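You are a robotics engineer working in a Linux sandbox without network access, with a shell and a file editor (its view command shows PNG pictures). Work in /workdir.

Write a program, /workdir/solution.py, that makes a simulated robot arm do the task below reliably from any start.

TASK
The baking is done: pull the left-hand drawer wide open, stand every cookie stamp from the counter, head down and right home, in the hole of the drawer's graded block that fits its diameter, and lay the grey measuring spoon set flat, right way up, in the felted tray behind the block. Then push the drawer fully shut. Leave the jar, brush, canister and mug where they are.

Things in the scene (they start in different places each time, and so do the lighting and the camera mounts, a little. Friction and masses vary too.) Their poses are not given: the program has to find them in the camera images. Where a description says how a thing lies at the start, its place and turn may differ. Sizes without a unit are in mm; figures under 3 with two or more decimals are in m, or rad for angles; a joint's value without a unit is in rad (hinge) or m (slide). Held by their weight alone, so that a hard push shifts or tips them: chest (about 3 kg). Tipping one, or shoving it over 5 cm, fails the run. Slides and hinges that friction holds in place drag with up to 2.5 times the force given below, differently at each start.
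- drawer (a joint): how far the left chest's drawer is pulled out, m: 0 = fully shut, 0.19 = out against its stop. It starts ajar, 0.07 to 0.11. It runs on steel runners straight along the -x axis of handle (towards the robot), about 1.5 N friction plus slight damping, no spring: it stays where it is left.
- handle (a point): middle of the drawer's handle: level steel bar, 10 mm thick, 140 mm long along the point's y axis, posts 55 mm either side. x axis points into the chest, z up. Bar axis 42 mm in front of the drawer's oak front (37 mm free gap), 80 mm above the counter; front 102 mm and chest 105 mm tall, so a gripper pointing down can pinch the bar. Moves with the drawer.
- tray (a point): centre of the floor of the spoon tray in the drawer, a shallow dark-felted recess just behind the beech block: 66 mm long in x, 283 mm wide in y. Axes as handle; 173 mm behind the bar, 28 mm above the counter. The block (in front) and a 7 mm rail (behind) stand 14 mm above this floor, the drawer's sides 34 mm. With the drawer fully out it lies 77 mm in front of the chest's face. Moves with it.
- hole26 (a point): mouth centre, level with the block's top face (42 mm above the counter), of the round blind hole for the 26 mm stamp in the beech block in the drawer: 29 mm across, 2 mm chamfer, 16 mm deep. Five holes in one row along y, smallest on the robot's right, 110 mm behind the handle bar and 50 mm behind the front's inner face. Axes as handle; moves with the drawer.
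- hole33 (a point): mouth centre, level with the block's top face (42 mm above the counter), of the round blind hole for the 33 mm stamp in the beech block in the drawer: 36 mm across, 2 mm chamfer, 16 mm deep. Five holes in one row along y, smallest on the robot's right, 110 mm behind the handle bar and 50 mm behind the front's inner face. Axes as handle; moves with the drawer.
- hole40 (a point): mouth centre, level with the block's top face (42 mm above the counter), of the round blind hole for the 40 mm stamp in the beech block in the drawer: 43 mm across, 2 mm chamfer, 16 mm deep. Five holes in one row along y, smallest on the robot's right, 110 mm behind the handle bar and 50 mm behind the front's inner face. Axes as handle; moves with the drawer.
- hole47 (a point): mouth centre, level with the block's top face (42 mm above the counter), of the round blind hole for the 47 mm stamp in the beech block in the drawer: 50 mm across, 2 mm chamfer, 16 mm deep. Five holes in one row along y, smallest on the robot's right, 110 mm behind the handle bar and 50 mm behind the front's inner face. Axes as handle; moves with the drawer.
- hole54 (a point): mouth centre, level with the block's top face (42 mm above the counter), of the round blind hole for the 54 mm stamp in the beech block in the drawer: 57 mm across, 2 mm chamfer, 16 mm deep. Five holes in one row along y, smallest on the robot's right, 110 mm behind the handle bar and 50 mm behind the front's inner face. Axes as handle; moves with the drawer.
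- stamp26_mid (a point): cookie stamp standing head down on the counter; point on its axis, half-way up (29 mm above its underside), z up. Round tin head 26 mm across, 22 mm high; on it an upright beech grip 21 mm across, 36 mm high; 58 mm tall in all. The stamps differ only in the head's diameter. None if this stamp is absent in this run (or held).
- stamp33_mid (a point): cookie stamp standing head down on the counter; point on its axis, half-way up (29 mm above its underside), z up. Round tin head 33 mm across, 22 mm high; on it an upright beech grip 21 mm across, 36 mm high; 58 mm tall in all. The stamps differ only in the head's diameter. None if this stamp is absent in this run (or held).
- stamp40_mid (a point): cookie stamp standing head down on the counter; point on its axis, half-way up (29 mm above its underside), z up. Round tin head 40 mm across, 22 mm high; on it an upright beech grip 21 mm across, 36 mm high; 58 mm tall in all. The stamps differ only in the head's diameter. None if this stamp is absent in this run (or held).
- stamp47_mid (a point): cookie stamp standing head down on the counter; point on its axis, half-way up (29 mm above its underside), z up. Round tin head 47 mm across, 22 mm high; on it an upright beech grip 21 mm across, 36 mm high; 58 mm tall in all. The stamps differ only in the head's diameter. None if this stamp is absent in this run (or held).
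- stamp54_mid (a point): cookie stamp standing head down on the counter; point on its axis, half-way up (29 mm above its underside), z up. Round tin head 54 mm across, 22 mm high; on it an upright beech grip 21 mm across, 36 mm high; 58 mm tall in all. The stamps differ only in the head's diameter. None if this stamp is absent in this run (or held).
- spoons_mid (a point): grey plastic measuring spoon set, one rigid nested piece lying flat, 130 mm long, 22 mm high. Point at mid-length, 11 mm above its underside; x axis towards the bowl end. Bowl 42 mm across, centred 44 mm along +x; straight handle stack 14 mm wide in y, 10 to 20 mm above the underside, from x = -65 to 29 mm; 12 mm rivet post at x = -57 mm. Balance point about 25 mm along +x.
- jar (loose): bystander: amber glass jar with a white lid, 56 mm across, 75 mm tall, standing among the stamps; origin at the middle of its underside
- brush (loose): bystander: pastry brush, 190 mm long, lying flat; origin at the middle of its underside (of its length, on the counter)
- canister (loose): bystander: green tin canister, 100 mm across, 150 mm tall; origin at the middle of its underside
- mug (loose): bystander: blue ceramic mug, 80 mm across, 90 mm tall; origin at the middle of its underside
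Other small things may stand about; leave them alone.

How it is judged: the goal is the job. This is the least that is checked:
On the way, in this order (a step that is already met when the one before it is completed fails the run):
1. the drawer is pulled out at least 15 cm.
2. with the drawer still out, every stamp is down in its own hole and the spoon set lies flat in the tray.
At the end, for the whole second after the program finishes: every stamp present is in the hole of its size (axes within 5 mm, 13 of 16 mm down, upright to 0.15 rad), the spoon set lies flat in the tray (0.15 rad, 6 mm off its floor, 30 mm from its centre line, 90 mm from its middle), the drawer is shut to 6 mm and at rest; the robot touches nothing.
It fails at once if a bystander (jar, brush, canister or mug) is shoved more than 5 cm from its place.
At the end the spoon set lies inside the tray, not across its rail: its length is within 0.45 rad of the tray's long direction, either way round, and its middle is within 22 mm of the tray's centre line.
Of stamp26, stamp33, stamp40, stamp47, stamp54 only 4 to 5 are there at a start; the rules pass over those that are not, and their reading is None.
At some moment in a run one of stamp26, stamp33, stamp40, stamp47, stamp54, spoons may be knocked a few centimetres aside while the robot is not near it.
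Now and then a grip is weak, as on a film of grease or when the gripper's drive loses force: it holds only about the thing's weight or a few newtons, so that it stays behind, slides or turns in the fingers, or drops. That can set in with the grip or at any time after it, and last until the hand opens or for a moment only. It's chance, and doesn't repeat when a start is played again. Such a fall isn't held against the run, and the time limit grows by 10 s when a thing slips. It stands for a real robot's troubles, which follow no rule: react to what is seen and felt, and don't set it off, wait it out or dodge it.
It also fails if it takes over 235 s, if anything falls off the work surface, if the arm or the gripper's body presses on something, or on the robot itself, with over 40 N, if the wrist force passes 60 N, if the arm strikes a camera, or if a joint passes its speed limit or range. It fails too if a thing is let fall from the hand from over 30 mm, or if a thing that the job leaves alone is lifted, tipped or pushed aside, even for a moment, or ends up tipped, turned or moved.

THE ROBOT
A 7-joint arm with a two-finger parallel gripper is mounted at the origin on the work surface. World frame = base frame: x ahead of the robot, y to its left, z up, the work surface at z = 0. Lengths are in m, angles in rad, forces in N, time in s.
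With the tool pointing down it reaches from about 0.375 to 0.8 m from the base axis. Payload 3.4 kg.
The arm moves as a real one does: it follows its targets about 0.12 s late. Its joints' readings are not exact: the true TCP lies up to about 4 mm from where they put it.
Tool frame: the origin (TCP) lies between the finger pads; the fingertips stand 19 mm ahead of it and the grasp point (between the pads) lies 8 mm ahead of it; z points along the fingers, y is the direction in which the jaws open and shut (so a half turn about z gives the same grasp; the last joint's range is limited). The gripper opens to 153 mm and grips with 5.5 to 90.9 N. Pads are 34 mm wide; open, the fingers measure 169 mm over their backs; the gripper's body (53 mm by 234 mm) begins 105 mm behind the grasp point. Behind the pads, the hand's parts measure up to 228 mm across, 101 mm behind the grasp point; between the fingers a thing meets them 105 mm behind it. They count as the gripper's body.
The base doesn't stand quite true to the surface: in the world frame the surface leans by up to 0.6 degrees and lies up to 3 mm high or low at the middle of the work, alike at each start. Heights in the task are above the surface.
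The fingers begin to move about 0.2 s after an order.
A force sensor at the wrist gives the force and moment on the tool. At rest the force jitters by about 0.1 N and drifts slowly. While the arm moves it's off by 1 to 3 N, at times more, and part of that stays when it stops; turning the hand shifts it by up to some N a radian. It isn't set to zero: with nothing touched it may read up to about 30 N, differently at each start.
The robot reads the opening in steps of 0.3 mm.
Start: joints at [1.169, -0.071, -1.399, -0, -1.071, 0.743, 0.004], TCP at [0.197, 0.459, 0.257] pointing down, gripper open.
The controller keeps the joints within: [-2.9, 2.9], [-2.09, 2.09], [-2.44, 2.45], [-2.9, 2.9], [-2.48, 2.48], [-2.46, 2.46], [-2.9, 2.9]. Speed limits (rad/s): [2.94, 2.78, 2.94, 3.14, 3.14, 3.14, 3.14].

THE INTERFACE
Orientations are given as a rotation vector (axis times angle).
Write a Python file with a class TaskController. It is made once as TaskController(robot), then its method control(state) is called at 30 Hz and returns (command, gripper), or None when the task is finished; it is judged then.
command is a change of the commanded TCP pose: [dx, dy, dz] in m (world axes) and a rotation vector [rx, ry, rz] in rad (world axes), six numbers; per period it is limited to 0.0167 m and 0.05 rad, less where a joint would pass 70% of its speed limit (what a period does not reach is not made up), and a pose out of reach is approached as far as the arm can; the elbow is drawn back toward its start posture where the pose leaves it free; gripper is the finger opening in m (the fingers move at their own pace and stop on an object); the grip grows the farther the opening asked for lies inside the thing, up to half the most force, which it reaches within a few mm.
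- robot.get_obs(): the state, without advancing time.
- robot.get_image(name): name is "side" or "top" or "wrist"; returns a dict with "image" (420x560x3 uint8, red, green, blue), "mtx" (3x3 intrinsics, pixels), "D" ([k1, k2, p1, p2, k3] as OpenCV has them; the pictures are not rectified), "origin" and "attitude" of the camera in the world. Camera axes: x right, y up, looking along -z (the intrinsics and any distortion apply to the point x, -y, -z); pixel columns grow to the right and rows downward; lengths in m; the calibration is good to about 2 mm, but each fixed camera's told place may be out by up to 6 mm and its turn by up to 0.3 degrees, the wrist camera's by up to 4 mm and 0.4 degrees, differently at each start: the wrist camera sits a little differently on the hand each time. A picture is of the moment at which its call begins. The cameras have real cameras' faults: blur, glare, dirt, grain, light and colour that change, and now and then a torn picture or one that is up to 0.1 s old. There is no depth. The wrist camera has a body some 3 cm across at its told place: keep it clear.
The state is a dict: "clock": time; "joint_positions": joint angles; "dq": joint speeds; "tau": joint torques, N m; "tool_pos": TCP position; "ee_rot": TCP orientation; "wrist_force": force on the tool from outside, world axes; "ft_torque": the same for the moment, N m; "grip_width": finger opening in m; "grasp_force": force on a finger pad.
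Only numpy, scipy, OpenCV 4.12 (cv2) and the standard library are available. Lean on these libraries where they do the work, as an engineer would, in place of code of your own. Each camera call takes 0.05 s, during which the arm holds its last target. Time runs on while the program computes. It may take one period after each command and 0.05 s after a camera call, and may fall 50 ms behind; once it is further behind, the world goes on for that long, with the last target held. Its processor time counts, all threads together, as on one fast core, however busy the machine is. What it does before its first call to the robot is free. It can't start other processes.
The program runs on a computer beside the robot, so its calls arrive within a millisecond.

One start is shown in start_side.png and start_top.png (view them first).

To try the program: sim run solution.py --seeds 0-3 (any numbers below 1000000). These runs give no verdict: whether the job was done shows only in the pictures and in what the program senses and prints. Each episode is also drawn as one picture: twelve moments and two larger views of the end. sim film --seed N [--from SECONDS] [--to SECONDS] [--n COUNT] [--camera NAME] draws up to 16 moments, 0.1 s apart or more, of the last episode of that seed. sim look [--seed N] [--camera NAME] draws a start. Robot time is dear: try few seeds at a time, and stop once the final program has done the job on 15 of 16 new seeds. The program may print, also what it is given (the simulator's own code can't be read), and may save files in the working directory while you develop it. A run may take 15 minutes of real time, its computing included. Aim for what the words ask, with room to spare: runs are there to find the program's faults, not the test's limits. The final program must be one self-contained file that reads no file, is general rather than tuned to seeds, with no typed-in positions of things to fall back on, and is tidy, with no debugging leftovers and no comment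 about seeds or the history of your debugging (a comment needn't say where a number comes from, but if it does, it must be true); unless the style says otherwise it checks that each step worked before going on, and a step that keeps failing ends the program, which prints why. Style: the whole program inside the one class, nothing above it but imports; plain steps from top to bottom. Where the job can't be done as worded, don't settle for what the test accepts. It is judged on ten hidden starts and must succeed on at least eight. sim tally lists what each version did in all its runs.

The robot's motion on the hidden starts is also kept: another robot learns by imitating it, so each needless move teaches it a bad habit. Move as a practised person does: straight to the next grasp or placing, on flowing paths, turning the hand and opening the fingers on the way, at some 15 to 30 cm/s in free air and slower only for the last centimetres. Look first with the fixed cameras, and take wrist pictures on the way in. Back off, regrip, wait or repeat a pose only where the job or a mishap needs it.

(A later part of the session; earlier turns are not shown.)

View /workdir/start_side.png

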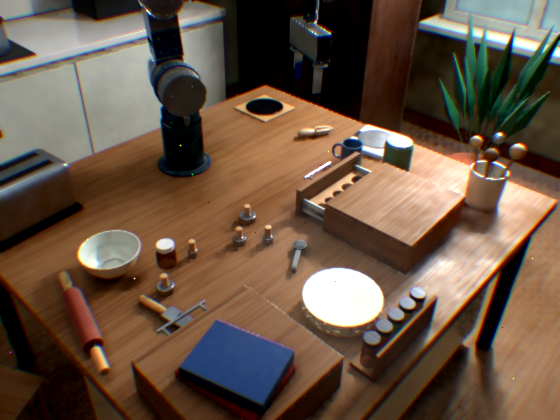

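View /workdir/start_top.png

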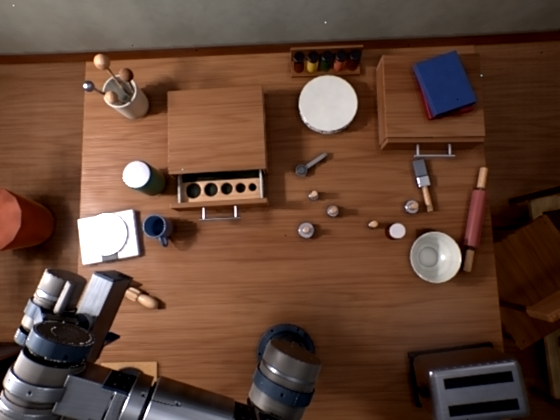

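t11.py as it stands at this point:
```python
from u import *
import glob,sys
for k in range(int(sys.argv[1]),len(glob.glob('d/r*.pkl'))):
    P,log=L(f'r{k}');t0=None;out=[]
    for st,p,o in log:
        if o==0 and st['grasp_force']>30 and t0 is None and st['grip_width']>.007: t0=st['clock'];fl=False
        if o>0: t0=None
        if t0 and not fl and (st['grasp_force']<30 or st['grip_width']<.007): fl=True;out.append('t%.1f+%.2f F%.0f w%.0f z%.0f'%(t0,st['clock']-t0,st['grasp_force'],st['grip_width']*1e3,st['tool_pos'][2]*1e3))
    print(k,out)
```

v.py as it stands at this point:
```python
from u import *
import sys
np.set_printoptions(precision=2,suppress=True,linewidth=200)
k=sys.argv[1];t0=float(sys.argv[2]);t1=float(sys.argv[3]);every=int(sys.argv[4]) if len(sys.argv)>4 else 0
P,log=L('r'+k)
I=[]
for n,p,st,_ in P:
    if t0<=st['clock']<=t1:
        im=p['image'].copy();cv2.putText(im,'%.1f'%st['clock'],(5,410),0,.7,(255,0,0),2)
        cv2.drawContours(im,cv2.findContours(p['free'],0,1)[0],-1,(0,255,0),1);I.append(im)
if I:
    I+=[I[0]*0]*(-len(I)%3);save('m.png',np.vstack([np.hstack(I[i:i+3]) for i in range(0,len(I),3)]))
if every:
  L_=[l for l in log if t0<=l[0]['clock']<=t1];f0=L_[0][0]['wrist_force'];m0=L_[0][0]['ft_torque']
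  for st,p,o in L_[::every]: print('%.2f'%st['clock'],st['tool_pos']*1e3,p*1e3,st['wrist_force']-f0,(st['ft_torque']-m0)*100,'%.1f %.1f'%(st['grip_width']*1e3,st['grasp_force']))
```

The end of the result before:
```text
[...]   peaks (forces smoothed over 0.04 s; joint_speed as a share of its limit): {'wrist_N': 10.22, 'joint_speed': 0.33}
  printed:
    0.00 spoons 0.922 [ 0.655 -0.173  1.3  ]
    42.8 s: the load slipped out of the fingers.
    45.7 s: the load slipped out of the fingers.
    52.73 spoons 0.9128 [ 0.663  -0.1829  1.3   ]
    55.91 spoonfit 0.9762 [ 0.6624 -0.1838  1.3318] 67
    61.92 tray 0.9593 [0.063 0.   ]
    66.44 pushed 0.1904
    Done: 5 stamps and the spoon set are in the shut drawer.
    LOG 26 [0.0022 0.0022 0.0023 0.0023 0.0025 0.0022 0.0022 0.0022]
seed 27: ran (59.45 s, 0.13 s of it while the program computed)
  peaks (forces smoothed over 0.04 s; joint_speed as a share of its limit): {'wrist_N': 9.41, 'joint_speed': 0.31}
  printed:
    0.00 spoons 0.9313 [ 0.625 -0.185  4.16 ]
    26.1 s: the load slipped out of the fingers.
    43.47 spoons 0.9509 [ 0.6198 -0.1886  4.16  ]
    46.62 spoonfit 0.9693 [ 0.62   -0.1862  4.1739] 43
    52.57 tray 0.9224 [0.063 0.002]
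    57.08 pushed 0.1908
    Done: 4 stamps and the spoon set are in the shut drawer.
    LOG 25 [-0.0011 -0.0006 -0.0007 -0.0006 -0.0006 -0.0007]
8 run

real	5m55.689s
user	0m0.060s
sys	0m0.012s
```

```bash
cd /workdir; cat > ends.py <<'E'
import cv2,numpy as np,sys,re
fs=re.findall(r'picture: (\S+)',open(sys.argv[1]).read())
I=[]
for f in fs:
    im=cv2.imread(f)[675:,600:][30:330,60:560].copy();cv2.putText(im,f.split('_')[-1][:-4],(5,290),0,.8,(0,255,255),2);I.append(im)
I+=[I[0]*0]*(-len(I)%4);cv2.imwrite('ends.png',np.vstack([np.hstack(I[i:i+4]) for i in range(0,len(I),4)]))
E
python3 ends.py o.txt; awk '/^seed 21: /,/^seed 22: /' o.txt | sed -n 10,24p;awk '/^seed 22: /,/^seed 23: /' o.txt | tail -22; awk '/^seed 23: /,/^seed 24: /' o.txt | sed -n 6,24p; python3 t11.py 19; python3 v.py 22 20.5 31.5 4; python3 v.py 21 7 25; cp m.png m2.png; python3 v.py 20 38 47
```

View /workdir/ends.png

View /workdir/m2.png

View /workdir/m.png

```text
    7.53 stamp 0.9876 1 [ 0.5312 -0.1888  0.0163] 44 0.3363
    8.57 stamp 0.9712 1 [ 0.531  -0.1881  0.0161] 43 0.3557
    8.89 CLOSE [ 0.5316 -0.1888  0.0455] 0.0202 45.4317
    11.16 holes [ 0.5564  0.1614 -0.0005 -0.0485 -0.0007] 68 3
    13.12 yaw -1.6193 0.039
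    16.02 stamp 0.9905 2 [ 0.4415 -0.4355  0.0202] 52 0.3044
    17.07 stamp 0.9715 2 [ 0.4417 -0.4346  0.0199] 45 0.3166
    17.39 CLOSE [ 0.4419 -0.4357  0.0444] 0.0202 45.4277
    20.69 holes [ 0.5572  0.1616  0.0008 -0.0468 -0.0006] 52 2
    21.81 touch 0.0127
    21.81 tap [0.0886 0.0111] 0.0127
    23.04 touch 0.0087
    23.04 tap [0.0886 0.0111] 0.0087
    24.44 touch 0.0072
    24.44 tap [0.0886 0.0111] 0.0072
    42.66 stamp 0.8049 2 [ 0.6572 -0.4802  0.0211] 11 -0.2409
    42.66 stamp 0.8199 3 [ 0.6468 -0.4767  0.0232] 8 -0.0263
    42.66 stamp 0.772 3 [ 0.6009 -0.4757  0.0225] 12 -0.043
    42.66 stamp 0.6106 3 [ 0.5257 -0.4827  0.023 ] 21 0.0189
    42.66 stamp 0.831 2 [ 0.6428 -0.4727  0.0218] 11 -0.029
    42.66 stamp 0.7832 2 [ 0.5989 -0.4709  0.0207] 16 -0.1431
    43.67 stamp 0.7072 3 [ 0.6023 -0.4809  0.0233] 15 -0.055
    43.67 stamp 0.7233 3 [ 0.656  -0.481   0.0227] 21 -0.0949
    43.67 stamp 0.7259 2 [ 0.6013 -0.4759  0.0221] 17 -0.0982
    43.67 stamp 0.7052 2 [ 0.6512 -0.4759  0.0209] 18 -0.2025
    43.67 stamp 0.7251 2 [ 0.6004 -0.4728  0.0211] 18 -0.1543
    43.67 stamp 0.6993 2 [ 0.646  -0.4737  0.0222] 21 -0.1862
    46.77 stamp 0.9716 2 [0.4554 0.2324 0.0221] 72 -0.1264
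    46.77 stamp 0.9049 2 [0.4571 0.2364 0.0206] 72 -0.2472
    46.77 stamp 0.8353 2 [0.4581 0.2389 0.0197] 72 -0.2983
    48.54 spoonfit 0.9744 [ 0.6767 -0.0706  1.764 ] 55
    50.09 CLOSE [ 0.6766 -0.0686  0.0219] 0.0138 45.403
    54.23 tray 0.9037 [0.063 0.   ]
    58.74 pushed 0.1904
    Done: 4 stamps and the spoon set are in the shut drawer.
    LOG 20 [0.001  0.0014 0.0015 0.0013 0.0015 0.0014]
seed 23: ran (63.38 s, 0.17 s of it while the program computed)
    1.88 holes [ 0.5803  0.2046  0.004  -0.0447 -0.001 ] 87 5
    3.13 CLOSE [0.4705 0.2097 0.0869] 0.0091 45.4532
    5.03 holes [ 0.4854  0.2094  0.0042 -0.0448 -0.0007] 83 5
    5.03 yaw -1.6156 0.023
    7.95 stamp 0.9837 0 [ 0.4987 -0.327   0.0128] 40 0.0189
    8.0 s: the stamp is not where it was.
    8.27 stamp 0.9836 0 [ 0.4989 -0.3271  0.0129] 31 0.0454
    8.27 yaw -1.6156 0.0209
    8.38 stamp 0.9777 0 [ 0.4989 -0.3274  0.013 ] 30 0.058
    9.53 stamp 0.9435 0 [ 0.4991 -0.3278  0.0131] 39 0.1298
    9.85 CLOSE [ 0.4994 -0.3275  0.0442] 0.0202 45.4098
    12.62 holes [ 0.4854  0.209   0.0033 -0.0461 -0.0008] 73 4
    13.53 touch 0.0194
    13.53 tap [0.0032 0.0192] 0.0194
    14.70 touch 0.0191
    14.70 tap [0.0032 0.0192] 0.0191
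    16.07 touch 0.0188
    16.07 tap [0.0032 0.0192] 0.0188
    17.63 touch 0.0187
19 []
20 []
21 ['t9.8+0.57 F19 w21 z72']
22 ['t8.9+0.20 F27 w21 z46', 't17.4+1.87 F30 w20 z180', 't55.3+0.20 F28 w14 z21']
23 ['t17.4+0.20 F17 w21 z44', 't33.7+2.07 F23 w21 z178']
24 []
25 ['t25.5+0.20 F11 w21 z45', 't38.0+0.17 F23 w21 z43']
26 ['t42.1+0.17 F19 w21 z45', 't45.0+0.17 F14 w21 z45']
20.52 [552.35 133.73 165.43] [555.13 139.25 154.01] [0. 0. 0.] [0. 0. 0.] 20.5 27.2
20.66 [555.01 139.99 151.26] [555.33 140.26 137.21] [ 0.05 -1.09 -1.23] [-2.68 -3.14 -0.26] 20.5 27.2
20.84 [553.01 139.33 129.91] [555.49 140.29 117.24] [-1.45 -1.    0.65] [-13.22  15.09  -0.67] 20.5 27.2
20.98 [555.38 139.86 115.72] [555.8  140.36 107.08] [ 0.67 -0.97 -1.01] [-9.88 -1.79 -0.18] 20.5 27.2
21.11 [554.79 139.7  104.68] [556.1  140.42 100.62] [ 0.08 -0.53 -0.16] [-8.54  0.46 -0.8 ] 20.5 27.2
21.24 [556.11 140.03  99.81] [556.22 140.45  96.68] [ 0.22 -0.83  0.23] [-9.7  -0.36 -1.12] 20.5 27.2
21.38 [557.   140.26  96.83] [556.22 140.45  92.94] [-0.92 -0.74  0.23] [-9.06 -1.36  0.35] 20.5 27.2
21.51 [556.77 140.35  92.95] [556.22 140.45  89.21] [-0.65 -0.86 -0.21] [-9.06 -0.47  0.01] 20.5 27.2
21.64 [556.37 140.46  88.77] [556.22 140.45  85.48] [-1.37 -0.49  2.46] [-11.34   8.53   0.93] 20.5 27.2
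21.77 [556.11 140.48  86.02] [556.22 140.45  87.83] [-0.97 -0.62  0.29] [-8.96  6.81 -0.08] 20.5 27.2
21.91 [556.08 140.51  87.05] [556.22 140.45  89.59] [-0.33 -0.39 -0.25] [-9.2  -0.69 -0.49] 20.5 27.2
22.04 [556.8  140.71  89.53] [556.22 140.45  89.59] [ 0.01 -0.63 -0.11] [-10.05  -0.16  -1.66] 20.5 27.2
22.18 [556.72 140.69  89.94] [556.22 140.45  89.59] [-0.4  -1.   -0.33] [-10.44   1.02  -1.15] 20.5 27.2
22.31 [556.59 140.6   89.95] [556.16 138.95  89.59] [-0.43 -0.69 -0.77] [-10.39   0.09  -1.34] 20.5 27.2
22.44 [556.3  139.45  90.1 ] [556.09 137.45  89.59] [-0.05 -0.86 -0.4 ] [-9.92  1.2  -1.43] 20.5 27.2
22.57 [555.9  137.69  89.91] [556.09 137.45  89.59] [-0.36 -0.8  -0.17] [-11.57   0.11  -0.53] 20.5 27.2
22.71 [556.07 137.53  89.48] [556.09 137.45  85.85] [ 0.05 -0.44  0.1 ] [-8.83 -2.22  0.36] 20.5 27.2
22.84 [556.22 137.57  86.2 ] [556.09 137.45  82.12] [-0.76 -0.65  1.38] [-6.73 -0.91 -0.41] 20.5 27.2
22.98 [555.94 137.49  81.98] [556.09 137.45  83.96] [-0.04 -0.9   4.83] [-17.87 -25.75   1.08] 20.5 29.2
23.11 [555.89 137.46  82.69] [556.09 137.45  85.56] [-0.33 -0.9   0.09] [-9.48 -1.96 -1.1 ] 20.5 26.9
23.24 [556.1  137.5   84.81] [556.09 137.45  85.56] [-0.98 -0.13 -0.1 ] [-9.89  0.05  0.04] 20.5 27.2
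23.38 [556.36 137.54  85.58] [556.09 137.45  85.56] [-0.41 -0.56 -0.32] [-11.02  -0.25  -0.44] 20.5 27.2
23.51 [556.21 137.5   85.58] [556.14 138.45  85.56] [-0.45 -0.51 -0.12] [-9.33 -0.19 -0.58] 20.5 27.2
23.64 [556.2  138.08  85.93] [556.23 140.45  85.56] [-0.71 -0.7  -0.46] [-11.94   1.74  -1.14] 20.5 27.2
23.77 [556.23 140.33  86.23] [556.33 142.45  85.56] [-0.2  -0.49 -0.3 ] [-8.95  0.65 -1.57] 20.5 27.2
23.91 [556.36 142.72  85.96] [556.37 143.45  85.56] [-0.4  -0.53 -0.07] [-8.44 -0.43  0.49] 20.5 27.2
24.04 [556.34 143.6   85.74] [556.37 143.45  85.56] [-0.83 -0.43 -0.27] [-8.65 -0.81  0.48] 20.5 27.2
24.18 [556.62 143.67  85.48] [556.37 143.45  81.82] [-0.77 -0.26  0.6 ] [-9.92  0.98  0.65] 20.5 27.2
24.31 [556.84 143.73  82.09] [556.37 143.45  78.09] [-1.03 -0.34  5.18] [-15.03  -3.39  -0.78] 20.5 28.3
24.44 [556.6  143.66  80.63] [556.37 143.45  82.09] [-1.85 -1.45 11.64] [-23.97  19.39   0.94] 20.5 28.5
24.57 [557.04 143.76  82.8 ] [556.37 143.45  84.13] [-0.5  -0.62  0.5 ] [-11.94  -3.03  -0.05] 20.5 26.2
24.71 [556.38 143.6   83.33] [556.37 143.45  84.13] [-0.43 -0.54 -0.25] [-10.37   1.25  -0.18] 20.5 27.2
24.84 [556.15 143.54  83.47] [556.37 143.45  84.13] [-0.37 -0.64 -0.43] [-10.8   -0.27  -0.28] 20.5 27.2
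24.98 [556.19 143.29  83.89] [556.28 141.45  84.13] [-0.63 -0.58  0.12] [-7.84 -0.36 -0.42] 20.5 27.2
25.11 [556.54 141.46  84.73] [556.19 139.45  84.13] [-0.26 -0.59 -0.  ] [-9.02 -0.83 -0.5 ] 20.5 27.2
25.24 [556.23 139.07  84.68] [556.09 137.45  84.13] [-0.55 -0.69 -0.09] [-9.87 -1.51  0.97] 20.5 27.2
25.38 [556.   136.95  84.34] [556.   135.46  84.13] [-0.49 -0.77 -0.3 ] [-10.18  -1.02  -0.22] 20.5 27.2
25.51 [555.96 135.02  84.3 ] [555.95 134.46  84.13] [-0.25 -1.07  0.1 ] [-10.63  -0.74  -0.64] 20.5 27.2
25.64 [555.99 134.3   84.34] [555.95 134.46  84.13] [-0.41 -0.65 -0.06] [-9.59 -1.05 -0.57] 20.5 27.2
25.77 [556.24 134.36  84.01] [555.95 134.46  80.39] [-0.41 -0.67 -0.39] [-10.6   -0.76  -0.66] 20.5 27.2
25.91 [556.24 134.38  81.09] [555.95 134.46  81.9 ] [-2.63 -0.86 11.17] [-16.35  34.45  -0.89] 20.5 27.8
26.04 [556.3  134.39  81.1 ] [555.95 134.46  84.13] [-2.28 -1.05 10.18] [-30.53  21.73  -0.65] 20.5 27.5
26.18 [556.42 134.42  83.27] [555.95 134.46  84.13] [-0.75 -0.94  0.07] [-10.42  -0.25   0.12] 20.5 27.0
26.31 [555.91 134.3   83.54] [555.95 134.46  84.13] [-0.88 -0.99 -0.15] [-9.63 -1.3  -0.32] 20.5 27.2
26.44 [555.74 134.25  83.58] [555.98 134.96  84.13] [-0.72 -1.1  -0.22] [-9.42  0.2  -0.36] 20.5 27.2
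26.57 [555.9  134.93  84.12] [556.07 136.95  84.13] [-0.49 -0.56 -0.26] [-11.    -0.97  -0.32] 20.5 27.2
26.71 [556.11 137.18  84.88] [556.16 138.95  84.13] [-1.17 -0.69 -0.6 ] [-10.62  -0.55   0.81] 20.5 27.2
26.84 [556.18 139.43  84.68] [556.26 140.95  84.13] [-0.67  0.07  0.11] [-9.36  0.05 -0.04] 20.5 27.2
26.98 [556.19 141.42  84.33] [556.35 142.95  84.13] [-1.26 -0.66  0.11] [-9.19 -0.6   0.93] 20.5 27.2
27.11 [556.35 143.41  84.28] [556.44 144.94  84.13] [-0.64 -0.59  0.22] [-9.17 -1.55  0.52] 20.5 27.2
27.24 [556.51 145.41  84.32] [556.51 146.44  84.13] [-0.26 -0.65  0.12] [-8.88 -0.28 -0.09] 20.5 27.2
27.38 [556.61 146.62  84.32] [556.51 146.44  84.13] [-0.66 -0.79 -0.15] [-7.99 -0.97 -0.08] 20.5 27.2
27.51 [556.72 146.67  84.28] [556.51 146.44  81.33] [-0.65 -1.2  -0.06] [-9.24 -0.19  0.01] 20.5 27.2
27.64 [557.12 146.76  81.89] [556.51 146.44  77.67] [-3.46 -3.02 15.59] [-36.3   59.12   1.19] 20.5 34.9
27.77 [556.84 146.76  80.54] [556.51 146.44  81.89] [-2.14 -1.53 11.39] [-22.14  22.22   0.15] 20.5 28.1
27.91 [557.32 146.89  82.84] [556.51 146.44  84.04] [-0.7  -0.75  0.04] [-12.44  -1.49   0.46] 20.5 26.1
28.04 [556.62 146.71  83.41] [556.51 146.44  84.04] [-1.01 -0.8  -0.32] [-10.4    0.18   1.03] 20.5 27.2
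28.18 [556.39 146.65  83.51] [556.51 146.44  84.04] [-0.19 -0.75 -0.43] [-10.51   0.18  -1.29] 20.5 27.2
28.31 [556.43 146.38  83.72] [557.32 144.62  84.04] [-0.39 -0.34 -0.16] [-8.79  1.77 -0.89] 20.5 27.2
28.44 [557.33 144.62  84.3 ] [558.13 142.79  84.04] [-0.82 -0.54 -0.56] [-9.6   0.05  1.23] 20.5 27.2
28.57 [558.38 142.51  84.78] [558.94 140.96  84.04] [-0.71 -0.69 -0.36] [-10.25  -0.81  -0.52] 20.5 27.2
28.71 [558.92 140.63  84.48] [559.23 140.31  84.04] [-0.54 -1.13 -0.07] [-10.49  -0.62  -1.46] 20.5 27.2
28.84 [559.16 140.18  84.23] [559.23 140.31  83.11] [-0.41 -0.82 -0.4 ] [-9.62  0.08 -1.2 ] 20.5 27.2
28.98 [559.65 140.29  83.44] [559.23 140.31  79.37] [-0.57 -0.09 -0.08] [-9.74  0.27 -0.47] 20.5 27.2
29.11 [559.66 140.31  80.4 ] [559.23 140.31  81.84] [-1.13  0.39  8.39] [10.18 -6.48 -0.31] 20.5 26.6
29.24 [560.03 140.37  81.64] [559.23 140.31  84.1 ] [-0.81 -2.17  9.84] [-49.67 -12.27  -1.14] 20.5 27.2
29.38 [559.7  140.31  83.44] [559.23 140.31  84.1 ] [-0.34 -0.63 -0.15] [-9.66  0.85 -0.84] 20.5 27.1
29.51 [559.28 140.2   83.56] [559.23 140.31  84.1 ] [-0.06 -0.62 -0.22] [-10.01   0.21  -1.43] 20.5 27.2
29.64 [559.18 140.17  83.77] [558.23 140.36  84.1 ] [-0.09 -1.01 -0.34] [-9.71  0.62 -1.62] 20.5 27.2
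29.77 [558.03 140.19  84.5 ] [556.23 140.45  84.1 ] [-0.08 -0.86 -0.27] [-9.85  0.23 -0.62] 20.5 27.2
29.91 [555.8  140.4   84.49] [554.24 140.54  84.1 ] [-0.67 -0.57 -0.03] [-9.31 -0.51  0.78] 20.5 27.2
30.04 [553.64 140.57  84.3 ] [553.24 140.59  84.1 ] [-1.05 -0.94  0.22] [-9.47  0.29 -0.21] 20.5 27.2
30.18 [552.99 140.67  84.3 ] [553.24 140.59  84.1 ] [-0.36 -0.23 -0.33] [-9.57 -2.34  0.03] 20.5 27.2
30.31 [553.42 140.78  84.05] [553.24 140.59  80.36] [-0.52 -0.67 -0.03] [-10.29  -0.21   0.04] 20.5 27.2
30.44 [553.65 140.83  80.72] [553.24 140.59  76.94] [-0.03 -0.46  0.34] [-9.28 -1.84 -0.15] 20.5 27.2
30.57 [553.15 140.7   76.43] [553.24 140.59  75.1 ] [ 0.67 -1.36  0.35] [-10.77 -29.38  -0.72] 20.5 27.2
30.71 [553.15 140.7   74.79] [553.27 140.59  74.02] [ 0.03 -1.07 -0.28] [-10.61 -20.92  -0.68] 20.5 27.2
30.84 [553.19 140.72  74.12] [553.27 140.59  73.22] [-0.42 -0.97 -0.34] [-10.85  -1.5   -1.02] 20.5 27.2
31.02 [553.18 140.71  73.34] [553.27 140.59  73.22] [-0.08 -1.04 -0.07] [-9.67  0.24 -1.27] 21.1 0.0
31.16 [553.19 140.72  73.35] [553.27 140.59  73.24] [-0.18 -1.03  0.41] [-9.65 -0.16 -1.64] 37.8 0.0
31.29 [553.19 140.71  73.35] [553.27 140.59  75.96] [-0.26 -1.02  0.22] [-9.4   0.39 -2.23] 39.8 0.0
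31.43 [552.44 140.53  75.93] [553.27 140.59  85.67] [-0.44 -0.73  0.03] [-9.95  1.39 -0.16] 45.1 0.0
```

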